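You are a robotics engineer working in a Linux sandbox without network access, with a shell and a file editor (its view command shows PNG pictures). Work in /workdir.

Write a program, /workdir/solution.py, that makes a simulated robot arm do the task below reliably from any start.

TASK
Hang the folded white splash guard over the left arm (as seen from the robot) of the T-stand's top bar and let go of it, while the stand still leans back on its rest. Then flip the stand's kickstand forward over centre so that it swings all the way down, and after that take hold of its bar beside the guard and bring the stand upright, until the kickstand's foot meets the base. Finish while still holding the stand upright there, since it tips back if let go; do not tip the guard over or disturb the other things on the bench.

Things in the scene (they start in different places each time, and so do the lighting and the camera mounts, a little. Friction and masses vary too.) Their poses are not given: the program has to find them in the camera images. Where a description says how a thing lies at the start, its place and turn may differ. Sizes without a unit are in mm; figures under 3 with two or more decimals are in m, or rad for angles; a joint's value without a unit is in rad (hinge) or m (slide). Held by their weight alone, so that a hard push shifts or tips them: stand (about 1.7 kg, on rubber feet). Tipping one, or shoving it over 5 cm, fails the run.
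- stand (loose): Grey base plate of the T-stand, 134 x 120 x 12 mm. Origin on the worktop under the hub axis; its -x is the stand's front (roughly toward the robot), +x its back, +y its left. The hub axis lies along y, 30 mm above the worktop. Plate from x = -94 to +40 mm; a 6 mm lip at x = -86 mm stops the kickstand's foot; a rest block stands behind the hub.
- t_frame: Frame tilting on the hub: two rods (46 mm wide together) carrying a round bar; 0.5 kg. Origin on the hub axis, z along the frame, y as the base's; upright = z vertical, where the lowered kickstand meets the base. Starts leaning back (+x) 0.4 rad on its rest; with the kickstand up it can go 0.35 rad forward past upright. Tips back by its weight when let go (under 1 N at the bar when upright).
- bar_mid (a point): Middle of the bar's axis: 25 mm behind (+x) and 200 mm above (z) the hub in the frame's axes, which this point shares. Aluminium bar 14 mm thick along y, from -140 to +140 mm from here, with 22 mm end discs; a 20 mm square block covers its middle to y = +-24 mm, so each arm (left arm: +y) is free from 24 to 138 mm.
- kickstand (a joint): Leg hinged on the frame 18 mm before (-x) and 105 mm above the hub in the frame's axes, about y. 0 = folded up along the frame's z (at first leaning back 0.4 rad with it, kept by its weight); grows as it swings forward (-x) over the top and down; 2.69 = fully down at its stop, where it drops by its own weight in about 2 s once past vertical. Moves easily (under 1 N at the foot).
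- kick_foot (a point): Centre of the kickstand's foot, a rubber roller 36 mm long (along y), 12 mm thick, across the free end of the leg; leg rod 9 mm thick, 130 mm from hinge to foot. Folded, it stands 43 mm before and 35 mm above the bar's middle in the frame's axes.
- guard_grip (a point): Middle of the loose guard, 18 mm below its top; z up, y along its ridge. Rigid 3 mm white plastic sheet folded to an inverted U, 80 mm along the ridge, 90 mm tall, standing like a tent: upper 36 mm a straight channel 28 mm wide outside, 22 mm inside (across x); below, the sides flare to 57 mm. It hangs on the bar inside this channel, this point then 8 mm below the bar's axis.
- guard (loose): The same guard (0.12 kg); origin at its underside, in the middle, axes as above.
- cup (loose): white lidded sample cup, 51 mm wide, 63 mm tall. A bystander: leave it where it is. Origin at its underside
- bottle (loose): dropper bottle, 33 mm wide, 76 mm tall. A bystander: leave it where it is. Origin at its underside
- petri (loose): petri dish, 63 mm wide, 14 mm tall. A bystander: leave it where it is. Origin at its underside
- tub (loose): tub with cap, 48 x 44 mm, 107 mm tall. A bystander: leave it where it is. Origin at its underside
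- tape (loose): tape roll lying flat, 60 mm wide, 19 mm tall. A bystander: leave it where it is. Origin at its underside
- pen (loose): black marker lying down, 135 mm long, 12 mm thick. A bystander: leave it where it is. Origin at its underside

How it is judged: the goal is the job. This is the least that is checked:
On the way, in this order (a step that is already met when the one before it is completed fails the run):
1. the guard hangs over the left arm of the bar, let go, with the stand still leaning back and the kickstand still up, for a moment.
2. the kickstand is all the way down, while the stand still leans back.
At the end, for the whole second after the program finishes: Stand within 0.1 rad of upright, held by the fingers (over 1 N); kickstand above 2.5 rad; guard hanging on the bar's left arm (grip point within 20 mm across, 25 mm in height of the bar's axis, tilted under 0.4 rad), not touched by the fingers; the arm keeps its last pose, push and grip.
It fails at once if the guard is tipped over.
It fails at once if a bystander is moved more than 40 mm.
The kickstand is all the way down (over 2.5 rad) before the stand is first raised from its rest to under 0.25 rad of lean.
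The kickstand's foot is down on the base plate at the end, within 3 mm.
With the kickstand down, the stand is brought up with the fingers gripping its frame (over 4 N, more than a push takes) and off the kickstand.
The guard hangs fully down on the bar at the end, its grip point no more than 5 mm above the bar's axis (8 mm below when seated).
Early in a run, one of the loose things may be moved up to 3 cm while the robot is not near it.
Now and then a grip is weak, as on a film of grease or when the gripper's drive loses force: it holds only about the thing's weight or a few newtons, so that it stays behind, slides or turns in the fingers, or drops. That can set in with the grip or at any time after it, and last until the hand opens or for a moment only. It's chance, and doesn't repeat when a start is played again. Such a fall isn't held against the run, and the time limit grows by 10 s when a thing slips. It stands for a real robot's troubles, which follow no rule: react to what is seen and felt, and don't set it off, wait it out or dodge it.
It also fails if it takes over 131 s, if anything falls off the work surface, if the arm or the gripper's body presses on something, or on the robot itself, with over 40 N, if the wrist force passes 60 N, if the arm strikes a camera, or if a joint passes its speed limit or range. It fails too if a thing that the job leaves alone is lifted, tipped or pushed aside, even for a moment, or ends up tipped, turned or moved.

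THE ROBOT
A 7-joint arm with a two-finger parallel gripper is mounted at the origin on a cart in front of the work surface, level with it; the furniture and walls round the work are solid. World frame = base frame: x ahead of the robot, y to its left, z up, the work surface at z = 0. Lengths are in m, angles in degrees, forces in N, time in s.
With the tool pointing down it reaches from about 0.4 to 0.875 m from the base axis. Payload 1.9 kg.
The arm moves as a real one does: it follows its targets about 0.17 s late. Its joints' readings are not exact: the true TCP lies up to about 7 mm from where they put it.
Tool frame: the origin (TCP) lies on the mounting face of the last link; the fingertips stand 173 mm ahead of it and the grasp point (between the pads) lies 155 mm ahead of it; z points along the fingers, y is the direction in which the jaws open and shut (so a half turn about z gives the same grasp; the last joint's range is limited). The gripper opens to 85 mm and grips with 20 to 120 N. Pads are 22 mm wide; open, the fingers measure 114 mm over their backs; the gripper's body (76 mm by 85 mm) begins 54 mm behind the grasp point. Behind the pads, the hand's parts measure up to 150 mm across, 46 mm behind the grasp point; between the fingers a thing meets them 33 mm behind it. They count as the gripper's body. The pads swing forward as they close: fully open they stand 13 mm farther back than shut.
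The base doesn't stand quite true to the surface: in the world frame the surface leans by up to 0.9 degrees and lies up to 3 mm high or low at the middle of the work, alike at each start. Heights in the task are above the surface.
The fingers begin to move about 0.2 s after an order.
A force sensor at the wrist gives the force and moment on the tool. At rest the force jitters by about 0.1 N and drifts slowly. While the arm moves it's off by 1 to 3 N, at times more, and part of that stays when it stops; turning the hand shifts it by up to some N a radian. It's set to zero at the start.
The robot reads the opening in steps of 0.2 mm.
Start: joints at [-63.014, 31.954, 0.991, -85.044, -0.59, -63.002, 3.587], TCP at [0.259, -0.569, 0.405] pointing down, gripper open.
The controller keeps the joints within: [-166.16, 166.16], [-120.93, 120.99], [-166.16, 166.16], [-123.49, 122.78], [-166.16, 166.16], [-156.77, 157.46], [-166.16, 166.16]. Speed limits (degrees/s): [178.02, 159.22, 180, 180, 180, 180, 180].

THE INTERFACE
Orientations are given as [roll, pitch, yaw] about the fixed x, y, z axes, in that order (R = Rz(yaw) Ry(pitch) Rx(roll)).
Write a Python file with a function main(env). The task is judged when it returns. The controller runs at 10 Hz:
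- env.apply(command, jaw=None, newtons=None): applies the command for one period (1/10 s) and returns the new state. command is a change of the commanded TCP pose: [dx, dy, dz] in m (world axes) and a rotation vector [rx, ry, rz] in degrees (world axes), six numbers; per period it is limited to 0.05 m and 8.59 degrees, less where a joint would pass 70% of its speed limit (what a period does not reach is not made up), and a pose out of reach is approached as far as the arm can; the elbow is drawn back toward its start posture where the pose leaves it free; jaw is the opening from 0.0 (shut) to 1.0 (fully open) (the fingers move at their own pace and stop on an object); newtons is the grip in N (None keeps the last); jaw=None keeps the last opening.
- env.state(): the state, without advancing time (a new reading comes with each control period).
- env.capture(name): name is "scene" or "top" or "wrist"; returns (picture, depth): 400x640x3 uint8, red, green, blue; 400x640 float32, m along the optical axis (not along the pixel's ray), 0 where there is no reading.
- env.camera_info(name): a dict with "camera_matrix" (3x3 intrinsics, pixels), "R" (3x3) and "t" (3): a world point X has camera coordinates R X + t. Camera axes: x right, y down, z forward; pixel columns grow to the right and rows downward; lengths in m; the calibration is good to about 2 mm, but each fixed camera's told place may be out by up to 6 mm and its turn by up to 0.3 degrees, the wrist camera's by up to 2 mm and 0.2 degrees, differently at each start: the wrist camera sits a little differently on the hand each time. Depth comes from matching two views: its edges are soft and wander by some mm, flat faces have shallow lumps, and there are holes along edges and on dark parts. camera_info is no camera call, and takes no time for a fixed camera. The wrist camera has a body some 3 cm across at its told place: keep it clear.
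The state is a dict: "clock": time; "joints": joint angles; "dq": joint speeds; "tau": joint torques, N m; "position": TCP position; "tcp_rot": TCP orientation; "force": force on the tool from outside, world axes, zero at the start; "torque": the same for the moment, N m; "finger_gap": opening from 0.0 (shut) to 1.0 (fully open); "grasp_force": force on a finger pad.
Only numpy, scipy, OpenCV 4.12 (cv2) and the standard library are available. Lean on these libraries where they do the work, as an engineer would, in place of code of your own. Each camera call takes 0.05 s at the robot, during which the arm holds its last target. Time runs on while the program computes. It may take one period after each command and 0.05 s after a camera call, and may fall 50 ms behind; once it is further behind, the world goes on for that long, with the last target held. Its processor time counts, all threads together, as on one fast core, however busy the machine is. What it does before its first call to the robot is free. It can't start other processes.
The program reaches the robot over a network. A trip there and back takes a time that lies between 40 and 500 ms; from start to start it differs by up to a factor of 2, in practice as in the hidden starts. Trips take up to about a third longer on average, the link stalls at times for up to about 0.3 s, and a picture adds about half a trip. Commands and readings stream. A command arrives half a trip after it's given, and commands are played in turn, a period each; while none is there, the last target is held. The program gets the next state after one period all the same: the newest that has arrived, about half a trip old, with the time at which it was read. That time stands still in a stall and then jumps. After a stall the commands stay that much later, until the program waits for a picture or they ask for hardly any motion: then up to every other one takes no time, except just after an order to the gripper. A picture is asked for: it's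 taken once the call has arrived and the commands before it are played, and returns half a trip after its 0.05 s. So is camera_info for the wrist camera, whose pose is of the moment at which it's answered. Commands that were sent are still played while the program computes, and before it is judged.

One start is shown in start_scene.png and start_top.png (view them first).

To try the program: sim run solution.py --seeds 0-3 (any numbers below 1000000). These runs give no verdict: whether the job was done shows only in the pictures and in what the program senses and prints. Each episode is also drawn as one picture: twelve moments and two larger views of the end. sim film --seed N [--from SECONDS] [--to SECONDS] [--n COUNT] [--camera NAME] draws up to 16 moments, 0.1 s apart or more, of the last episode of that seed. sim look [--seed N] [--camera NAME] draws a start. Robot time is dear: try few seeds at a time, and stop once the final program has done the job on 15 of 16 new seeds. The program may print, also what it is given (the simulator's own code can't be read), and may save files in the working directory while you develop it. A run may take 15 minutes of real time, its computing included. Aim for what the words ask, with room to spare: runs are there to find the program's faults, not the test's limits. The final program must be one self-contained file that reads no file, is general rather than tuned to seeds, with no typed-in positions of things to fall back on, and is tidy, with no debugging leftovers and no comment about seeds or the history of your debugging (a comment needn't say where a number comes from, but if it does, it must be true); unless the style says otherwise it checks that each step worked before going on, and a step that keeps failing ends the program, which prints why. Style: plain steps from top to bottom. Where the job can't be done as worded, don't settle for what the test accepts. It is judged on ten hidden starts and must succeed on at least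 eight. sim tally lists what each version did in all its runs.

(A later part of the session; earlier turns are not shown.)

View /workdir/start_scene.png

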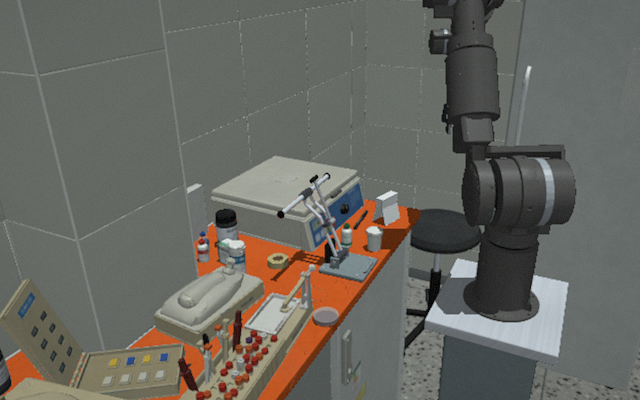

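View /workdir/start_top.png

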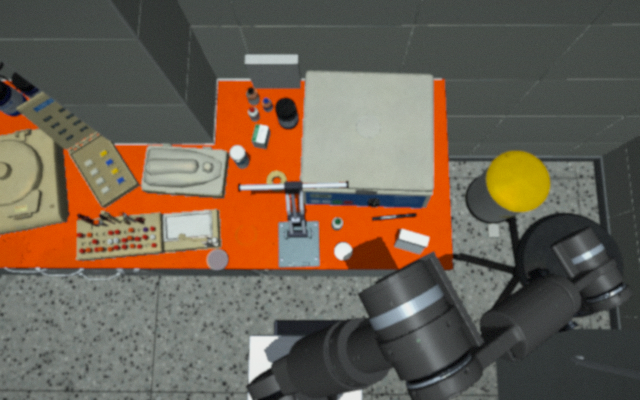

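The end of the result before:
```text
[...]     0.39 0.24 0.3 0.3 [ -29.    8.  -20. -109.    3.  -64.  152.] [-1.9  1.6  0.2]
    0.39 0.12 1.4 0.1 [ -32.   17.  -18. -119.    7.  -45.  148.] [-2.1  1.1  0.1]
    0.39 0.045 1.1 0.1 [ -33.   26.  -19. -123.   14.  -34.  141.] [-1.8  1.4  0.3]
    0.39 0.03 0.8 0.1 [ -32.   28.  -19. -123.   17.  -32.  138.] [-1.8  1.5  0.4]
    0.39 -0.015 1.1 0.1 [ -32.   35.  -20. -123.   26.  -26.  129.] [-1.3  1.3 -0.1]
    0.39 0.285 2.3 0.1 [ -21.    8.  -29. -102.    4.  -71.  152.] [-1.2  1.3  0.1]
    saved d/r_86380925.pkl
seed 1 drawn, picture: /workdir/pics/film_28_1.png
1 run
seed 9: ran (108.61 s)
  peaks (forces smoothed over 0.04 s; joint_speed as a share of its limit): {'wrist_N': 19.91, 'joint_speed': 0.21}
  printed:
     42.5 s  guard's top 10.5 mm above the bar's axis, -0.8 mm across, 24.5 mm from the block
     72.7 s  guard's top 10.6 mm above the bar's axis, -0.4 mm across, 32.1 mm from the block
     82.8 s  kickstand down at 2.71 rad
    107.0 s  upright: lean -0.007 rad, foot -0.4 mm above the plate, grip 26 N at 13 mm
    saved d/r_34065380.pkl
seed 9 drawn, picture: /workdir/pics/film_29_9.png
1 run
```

```bash
cd /workdir; grep -n "dbg\|seed" solution.py; sim run solution.py --seeds 100-107
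```

```text
seed 100: ran (81.26 s)
  peaks (forces smoothed over 0.04 s; joint_speed as a share of its limit): {'wrist_N': 20.03, 'joint_speed': 0.39}
  printed:
     45.1 s  guard's top 10.9 mm above the bar's axis, -1.1 mm across, 31.1 mm from the block
     55.6 s  kickstand down at 2.69 rad
     79.6 s  upright: lean -0.002 rad, foot -0.1 mm above the plate, grip 26 N at 13 mm
seed 101: ran (83.25 s)
  peaks (forces smoothed over 0.04 s; joint_speed as a share of its limit): {'wrist_N': 20.09, 'joint_speed': 0.42}
  printed:
     45.5 s  guard's top 11.1 mm above the bar's axis, -1.2 mm across, 32.0 mm from the block
     56.0 s  kickstand down at 2.69 rad
     81.5 s  upright: lean -0.012 rad, foot -0.6 mm above the plate, grip 26 N at 13 mm
seed 102: ran (81.18 s)
  peaks (forces smoothed over 0.04 s; joint_speed as a share of its limit): {'wrist_N': 18.04, 'joint_speed': 0.37}
  printed:
     44.0 s  guard's top 10.6 mm above the bar's axis, -1.1 mm across, 32.0 mm from the block
     54.3 s  kickstand down at 2.68 rad
     79.5 s  upright: lean -0.015 rad, foot -0.7 mm above the plate, grip 26 N at 13 mm
seed 103: ran (76.93 s)
  peaks (forces smoothed over 0.04 s; joint_speed as a share of its limit): {'wrist_N': 18.92, 'joint_speed': 0.31}
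  printed:
     40.9 s  guard's top 10.5 mm above the bar's axis, -0.8 mm across, 32.0 mm from the block
     50.8 s  kickstand down at 2.68 rad
     75.4 s  upright: lean -0.006 rad, foot -0.6 mm above the plate, grip 26 N at 13 mm
seed 104: ran (74.03 s)
  peaks (forces smoothed over 0.04 s; joint_speed as a share of its limit): {'wrist_N': 19.87, 'joint_speed': 0.4}
  printed:
     39.2 s  guard's top 10.6 mm above the bar's axis, -0.5 mm across, 32.5 mm from the block
     49.0 s  kickstand down at 2.69 rad
     72.5 s  upright: lean -0.010 rad, foot -0.6 mm above the plate, grip 27 N at 13 mm
seed 105: ran (81.32 s)
  peaks (forces smoothed over 0.04 s; joint_speed as a share of its limit): {'wrist_N': 18.55, 'joint_speed': 0.3}
  printed:
     44.7 s  guard's top 10.4 mm above the bar's axis, -0.3 mm across, 32.0 mm from the block
     55.1 s  kickstand down at 2.69 rad
     79.7 s  upright: lean 0.002 rad, foot -0.6 mm above the plate, grip 26 N at 13 mm
seed 106: ran (84.08 s)
  peaks (forces smoothed over 0.04 s; joint_speed as a share of its limit): {'wrist_N': 20.79, 'joint_speed': 0.39}
  printed:
     46.4 s  guard's top 10.6 mm above the bar's axis, -0.3 mm across, 30.5 mm from the block
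     56.8 s  kickstand down at 2.69 rad
     82.4 s  upright: lean -0.011 rad, foot -1.0 mm above the plate, grip 26 N at 13 mm
seed 107: ran (80.18 s)
  peaks (forces smoothed over 0.04 s; joint_speed as a share of its limit): {'wrist_N': 15.02, 'joint_speed': 0.27}
  printed:
     43.1 s  guard's top 10.9 mm above the bar's axis, -0.7 mm across, 32.5 mm from the block
     53.2 s  kickstand down at 2.69 rad
     78.5 s  upright: lean -0.007 rad, foot -0.7 mm above the plate, grip 26 N at 13 mm
seed 100 drawn, picture: /workdir/pics/film_37_100.png
seed 101 drawn, picture: /workdir/pics/film_37_101.png
seed 102 drawn, picture: /workdir/pics/film_37_102.png
seed 103 drawn, picture: /workdir/pics/film_37_103.png
seed 104 drawn, picture: /workdir/pics/film_37_104.png
seed 105 drawn, picture: /workdir/pics/film_37_105.png
seed 106 drawn, picture: /workdir/pics/film_37_106.png
seed 107 drawn, picture: /workdir/pics/film_37_107.png
8 run
```

```bash
cd /workdir; sim run solution.py --seeds 108-115; sim tally | tail -4; python3 -c "
import cv2,glob,numpy as np
t=[cv2.resize(cv2.imread(sorted(glob.glob(f'pics/film_*_{s}.png'))[-1])[675:],(960,360)) for s in range(100,116)]
for n,k in(('a',0),('b',8)): cv2.imwrite(n+'.png',np.vstack([np.hstack(t[i:i+2]) for i in range(k,k+8,2)]))"
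```

View /workdir/a.png

View /workdir/b.png

```text
seed 108: ran (75.18 s)
  peaks (forces smoothed over 0.04 s; joint_speed as a share of its limit): {'wrist_N': 19.58, 'joint_speed': 0.26}
  printed:
     40.2 s  guard's top 10.9 mm above the bar's axis, -0.6 mm across, 31.5 mm from the block
     49.9 s  kickstand down at 2.70 rad
     73.7 s  upright: lean -0.007 rad, foot -0.8 mm above the plate, grip 26 N at 13 mm
seed 109: ran (81.62 s)
  peaks (forces smoothed over 0.04 s; joint_speed as a share of its limit): {'wrist_N': 18.35, 'joint_speed': 0.41}
  printed:
     45.5 s  guard's top 11.2 mm above the bar's axis, -0.9 mm across, 30.6 mm from the block
     55.9 s  kickstand down at 2.70 rad
     79.9 s  upright: lean 0.002 rad, foot -0.6 mm above the plate, grip 26 N at 13 mm
seed 110: ran (76.67 s)
  peaks (forces smoothed over 0.04 s; joint_speed as a share of its limit): {'wrist_N': 18.53, 'joint_speed': 0.21}
  printed:
     40.8 s  guard's top 11.0 mm above the bar's axis, -0.9 mm across, 30.6 mm from the block
     50.7 s  kickstand down at 2.70 rad
     75.1 s  upright: lean -0.013 rad, foot -0.4 mm above the plate, grip 26 N at 13 mm
seed 111: ran (84.85 s)
  peaks (forces smoothed over 0.04 s; joint_speed as a share of its limit): {'wrist_N': 20.46, 'joint_speed': 0.45}
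  printed:
     16.6 s  picking up the guard: poor grip on the guard (2 N at 28 mm)
     49.1 s  guard's top 10.9 mm above the bar's axis, -1.0 mm across, 31.0 mm from the block
     59.0 s  kickstand down at 2.70 rad
     83.3 s  upright: lean -0.006 rad, foot -0.9 mm above the plate, grip 26 N at 13 mm
seed 112: ran (80.52 s)
  peaks (forces smoothed over 0.04 s; joint_speed as a share of its limit): {'wrist_N': 18.34, 'joint_speed': 0.43}
  printed:
     44.3 s  guard's top 10.6 mm above the bar's axis, -0.8 mm across, 31.5 mm from the block
     54.5 s  kickstand down at 2.69 rad
     78.8 s  upright: lean -0.004 rad, foot -0.8 mm above the plate, grip 26 N at 13 mm
seed 113: ran (79.69 s)
  peaks (forces smoothed over 0.04 s; joint_speed as a share of its limit): {'wrist_N': 18.35, 'joint_speed': 0.28}
  printed:
     43.3 s  guard's top 10.8 mm above the bar's axis, -1.7 mm across, 31.5 mm from the block
     53.5 s  kickstand down at 2.69 rad
     78.0 s  upright: lean -0.007 rad, foot -0.9 mm above the plate, grip 26 N at 13 mm
seed 114: ran (77.43 s)
  peaks (forces smoothed over 0.04 s; joint_speed as a share of its limit): {'wrist_N': 22.82, 'joint_speed': 0.44}
  printed:
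     41.5 s  guard's top 10.9 mm above the bar's axis, -1.4 mm across, 31.0 mm from the block
     51.5 s  kickstand down at 2.69 rad
     75.9 s  upright: lean -0.012 rad, foot -0.5 mm above the plate, grip 27 N at 13 mm
seed 115: ran (74.31 s)
  peaks (forces smoothed over 0.04 s; joint_speed as a share of its limit): {'wrist_N': 15.52, 'joint_speed': 0.38}
  printed:
     39.0 s  guard's top 10.8 mm above the bar's axis, -0.3 mm across, 30.6 mm from the block
     48.6 s  kickstand down at 2.70 rad
     72.8 s  upright: lean -0.011 rad, foot -0.8 mm above the plate, grip 26 N at 13 mm
seed 108 drawn, picture: /workdir/pics/film_45_108.png
seed 109 drawn, picture: /workdir/pics/film_45_109.png
seed 110 drawn, picture: /workdir/pics/film_45_110.png
seed 111 drawn, picture: /workdir/pics/film_45_111.png
seed 112 drawn, picture: /workdir/pics/film_45_112.png
seed 113 drawn, picture: /workdir/pics/film_45_113.png
seed 114 drawn, picture: /workdir/pics/film_45_114.png
seed 115 drawn, picture: /workdir/pics/film_45_115.png
8 run
version 15, dev.py: 1 runs, on seeds 9; peak wrist force 9 N, highest fall 0 mm, largest shift of a thing to be left alone 0 mm
version 16, dev.py: 1 runs, on seeds 1; peak wrist force 1 N, highest fall 0 mm, largest shift of a thing to be left alone 0 mm
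version 17, dev.py: 1 runs, on seeds 9; peak wrist force 20 N, highest fall 0 mm, largest shift of a thing to be left alone 0 mm
version 18, solution.py as it stands: 16 runs, on seeds 100-115; peak wrist force 23 N, highest fall 1 mm, largest shift of a thing to be left alone 0 mm
```

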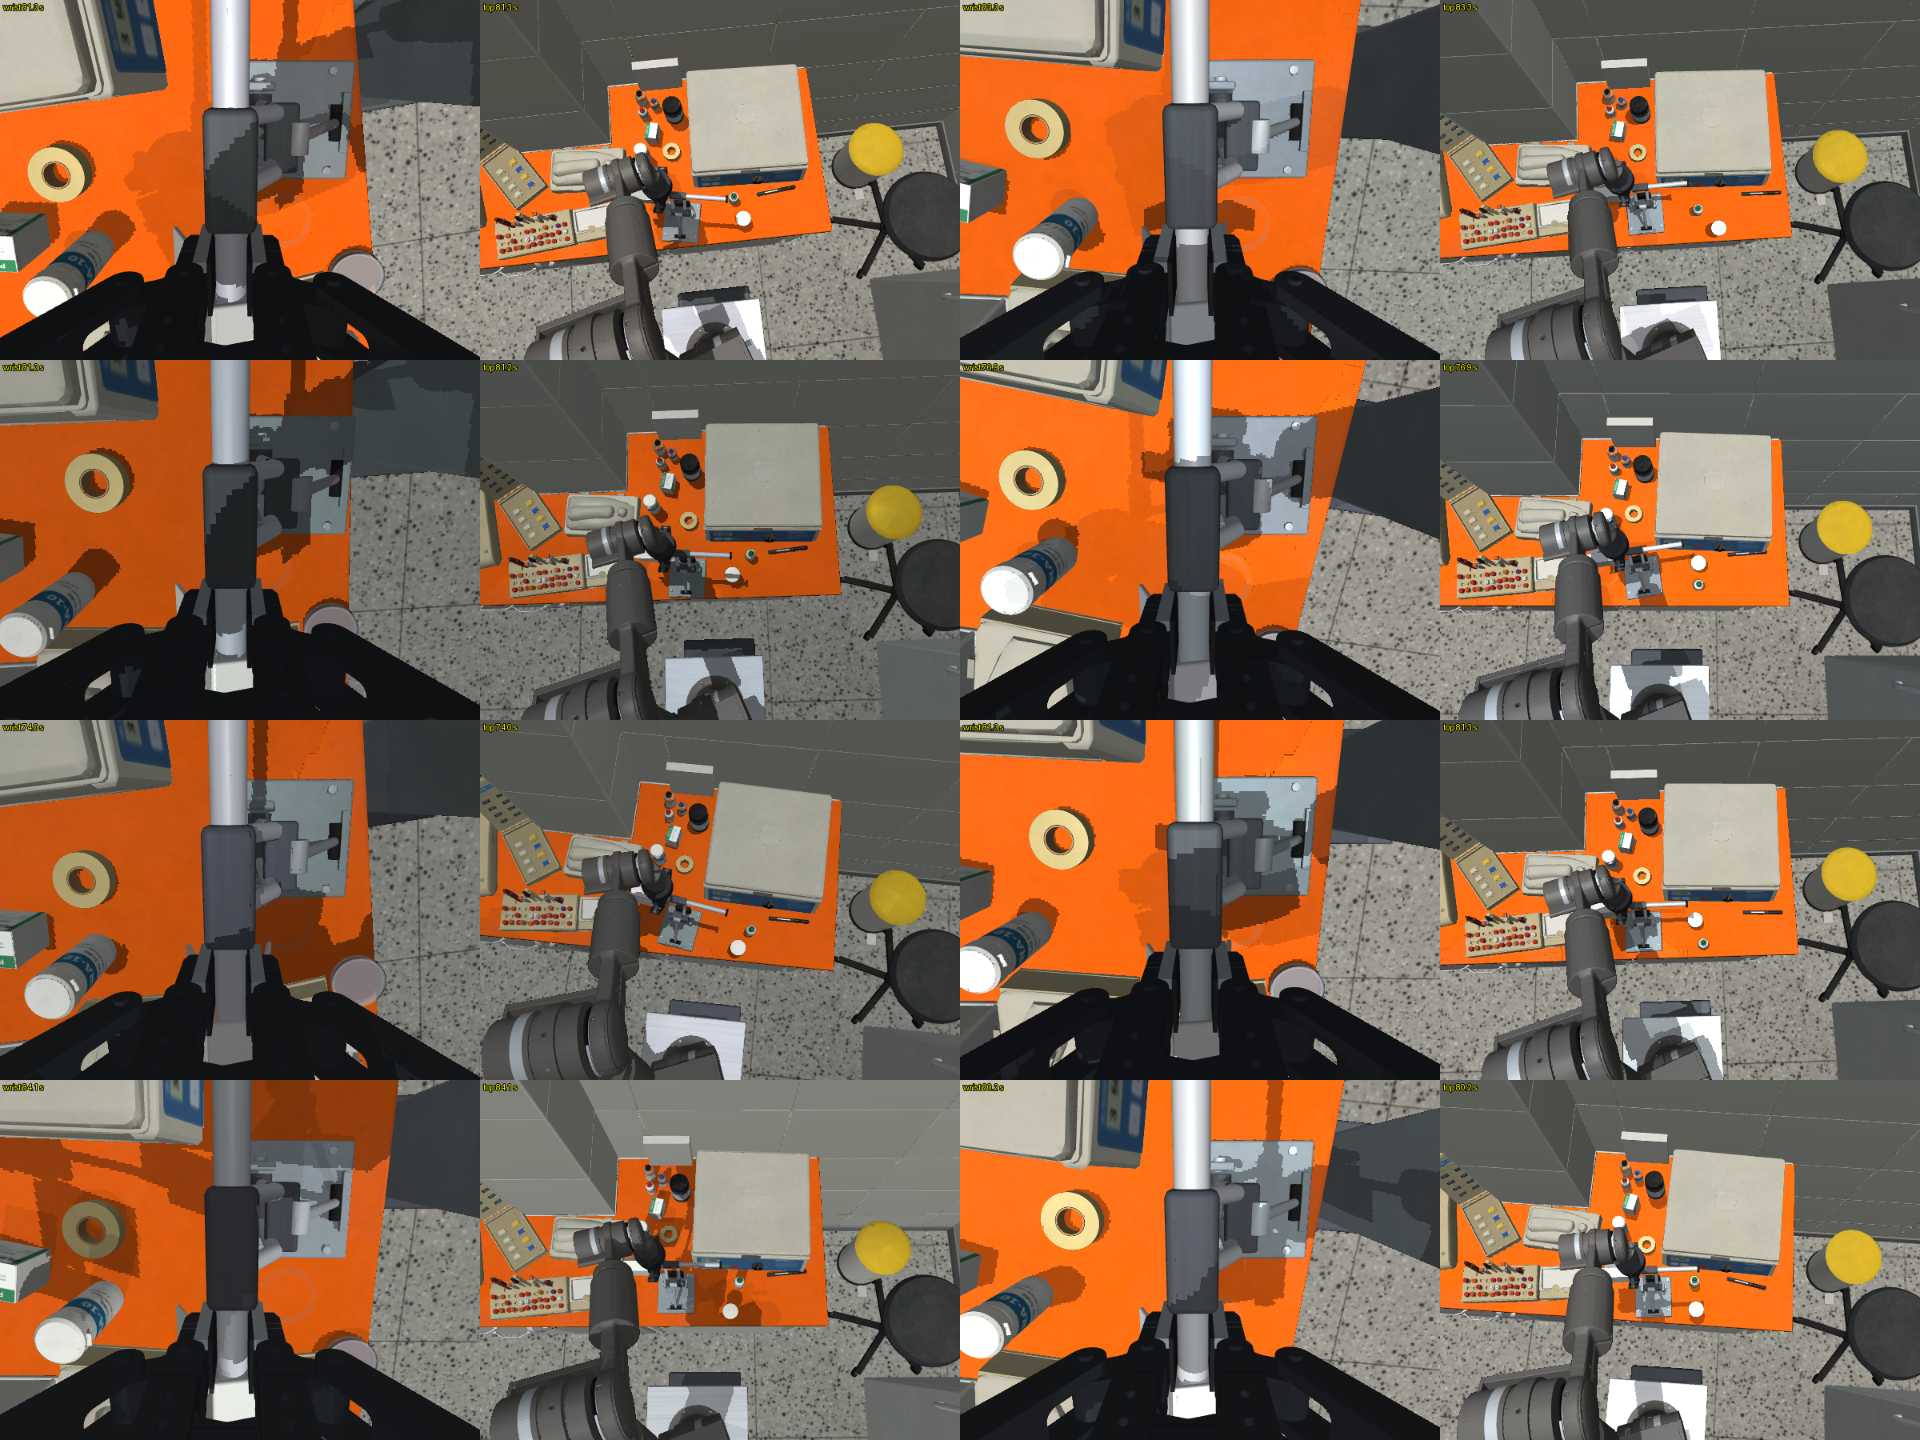

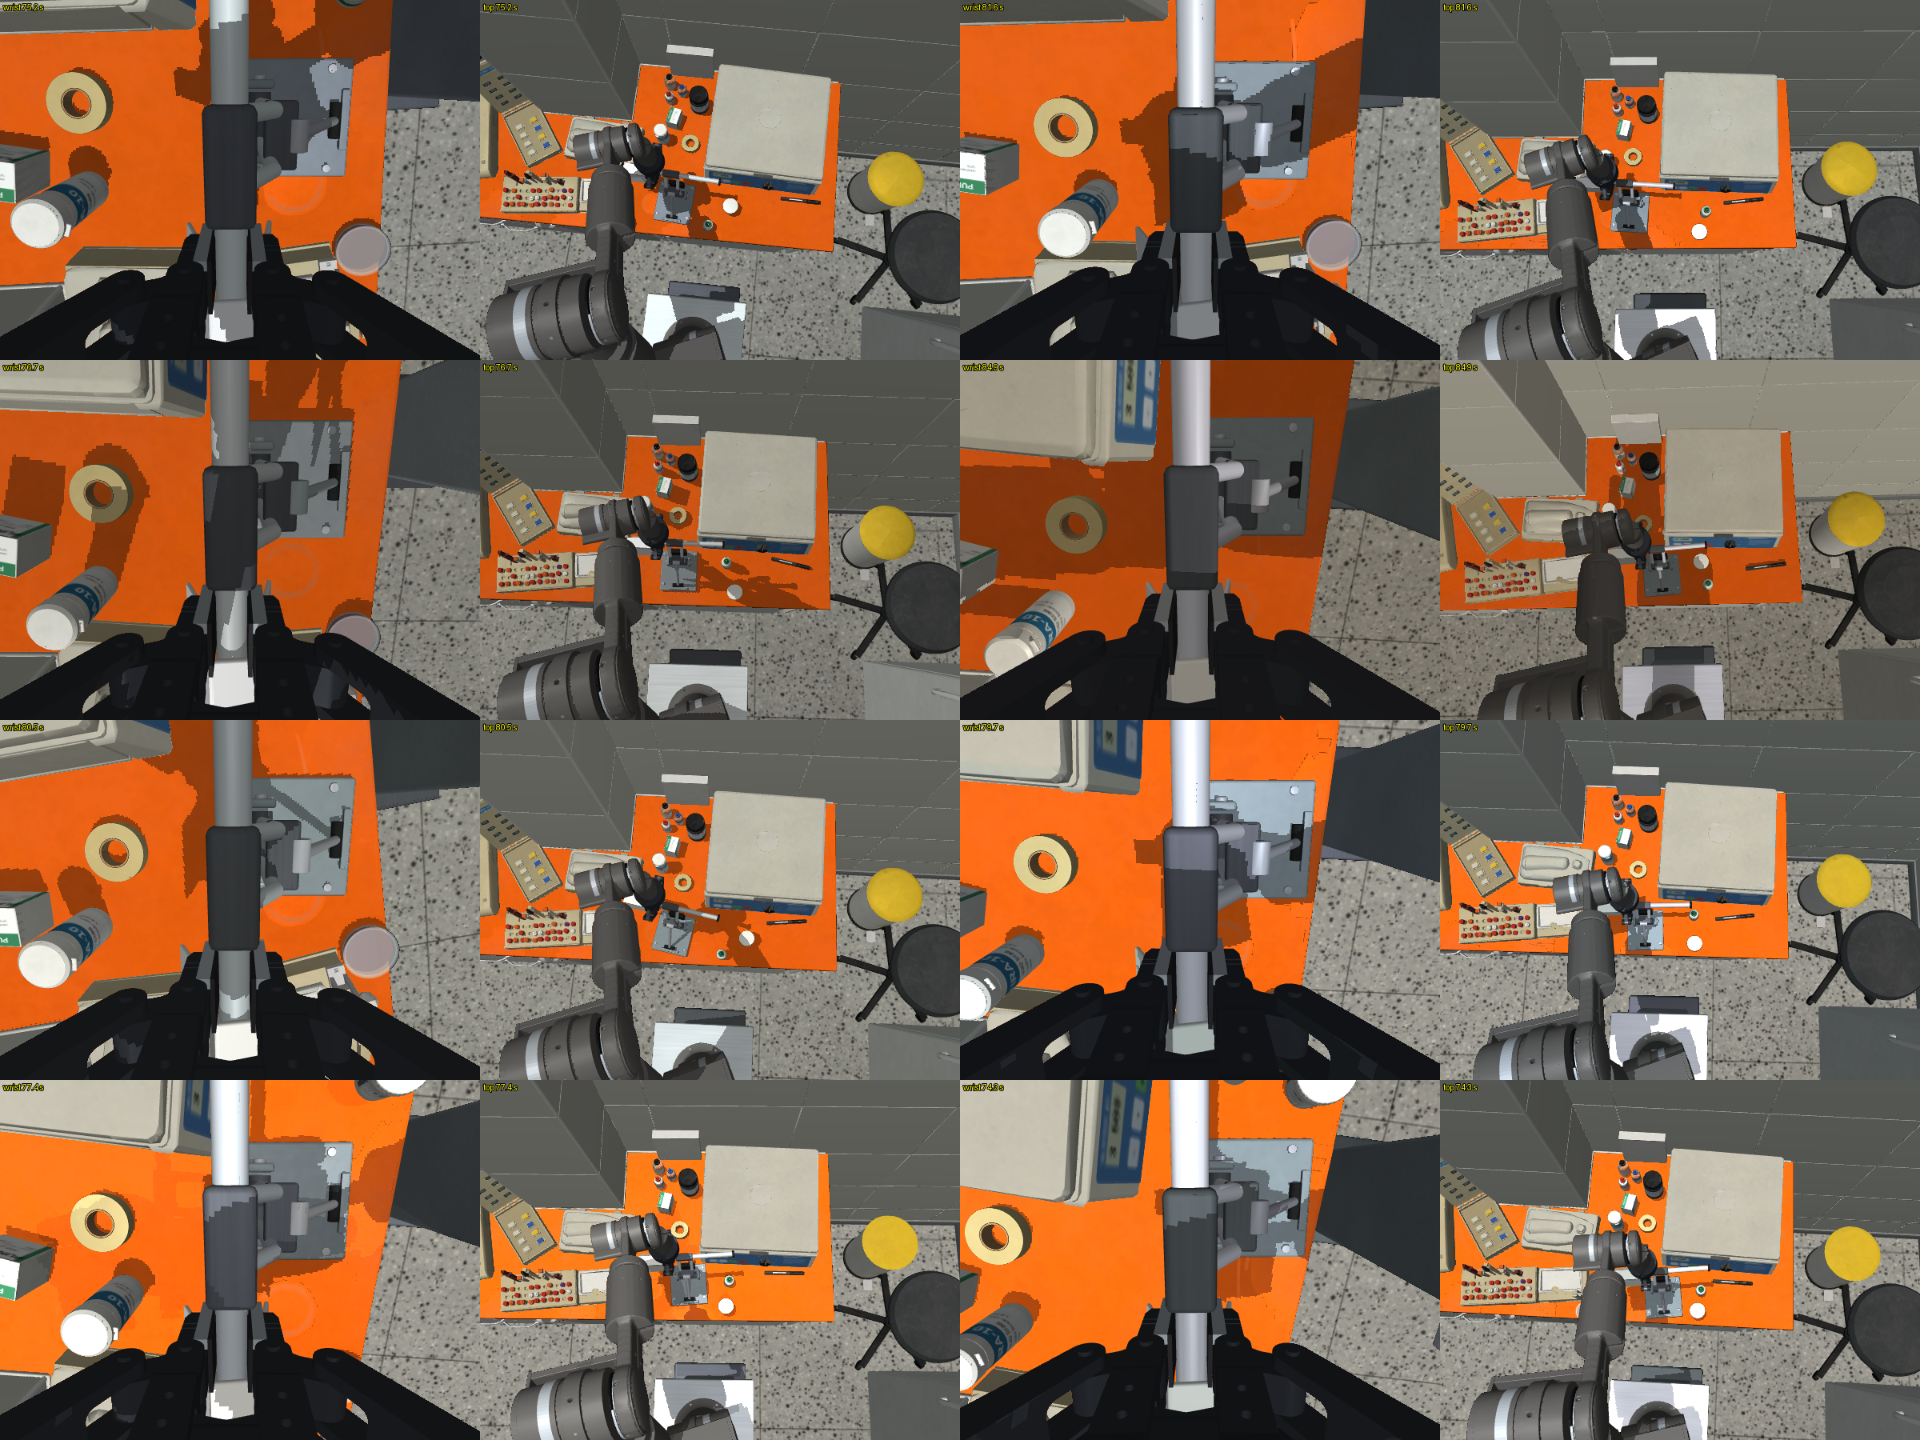

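```bash
cd /workdir; sim tally
```

```text
versions 1-6: 16 runs
version 7, dev.py: 1 runs, on seeds 9; peak wrist force 34 N, highest fall 0 mm, largest shift of a thing to be left alone 0 mm
version 8, dev.py: 1 runs, on seeds 10; peak wrist force 12 N, highest fall 74 mm, largest shift of a thing to be left alone 0 mm
version 9, dev.py: 1 runs, on seeds 11; peak wrist force 19 N, highest fall 30 mm, largest shift of a thing to be left alone 0 mm
version 10, dev.py: 1 runs, on seeds 12; peak wrist force 11 N, highest fall 63 mm, largest shift of a thing to be left alone 0 mm
version 11, dev.py: 1 runs, on seeds 11; peak wrist force 26 N, highest fall 31 mm, largest shift of a thing to be left alone 0 mm
version 12, dev.py: 3 runs, on seeds 0,9,12; peak wrist force 22 N, highest fall 0 mm, largest shift of a thing to be left alone 0 mm
version 13, dev.py: 1 runs, on seeds 12; peak wrist force 18 N, highest fall 0 mm, largest shift of a thing to be left alone 0 mm
version 14, dev.py: 1 runs, on seeds 9; peak wrist force 32 N, highest fall 576 mm, largest shift of a thing to be left alone 0 mm
version 15, dev.py: 1 runs, on seeds 9; peak wrist force 9 N, highest fall 0 mm, largest shift of a thing to be left alone 0 mm
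version 16, dev.py: 1 runs, on seeds 1; peak wrist force 1 N, highest fall 0 mm, largest shift of a thing to be left alone 0 mm
version 17, dev.py: 1 runs, on seeds 9; peak wrist force 20 N, highest fall 0 mm, largest shift of a thing to be left alone 0 mm
version 18, solution.py as it stands: 16 runs, on seeds 100-115; peak wrist force 23 N, highest fall 1 mm, largest shift of a thing to be left alone 0 mm
```

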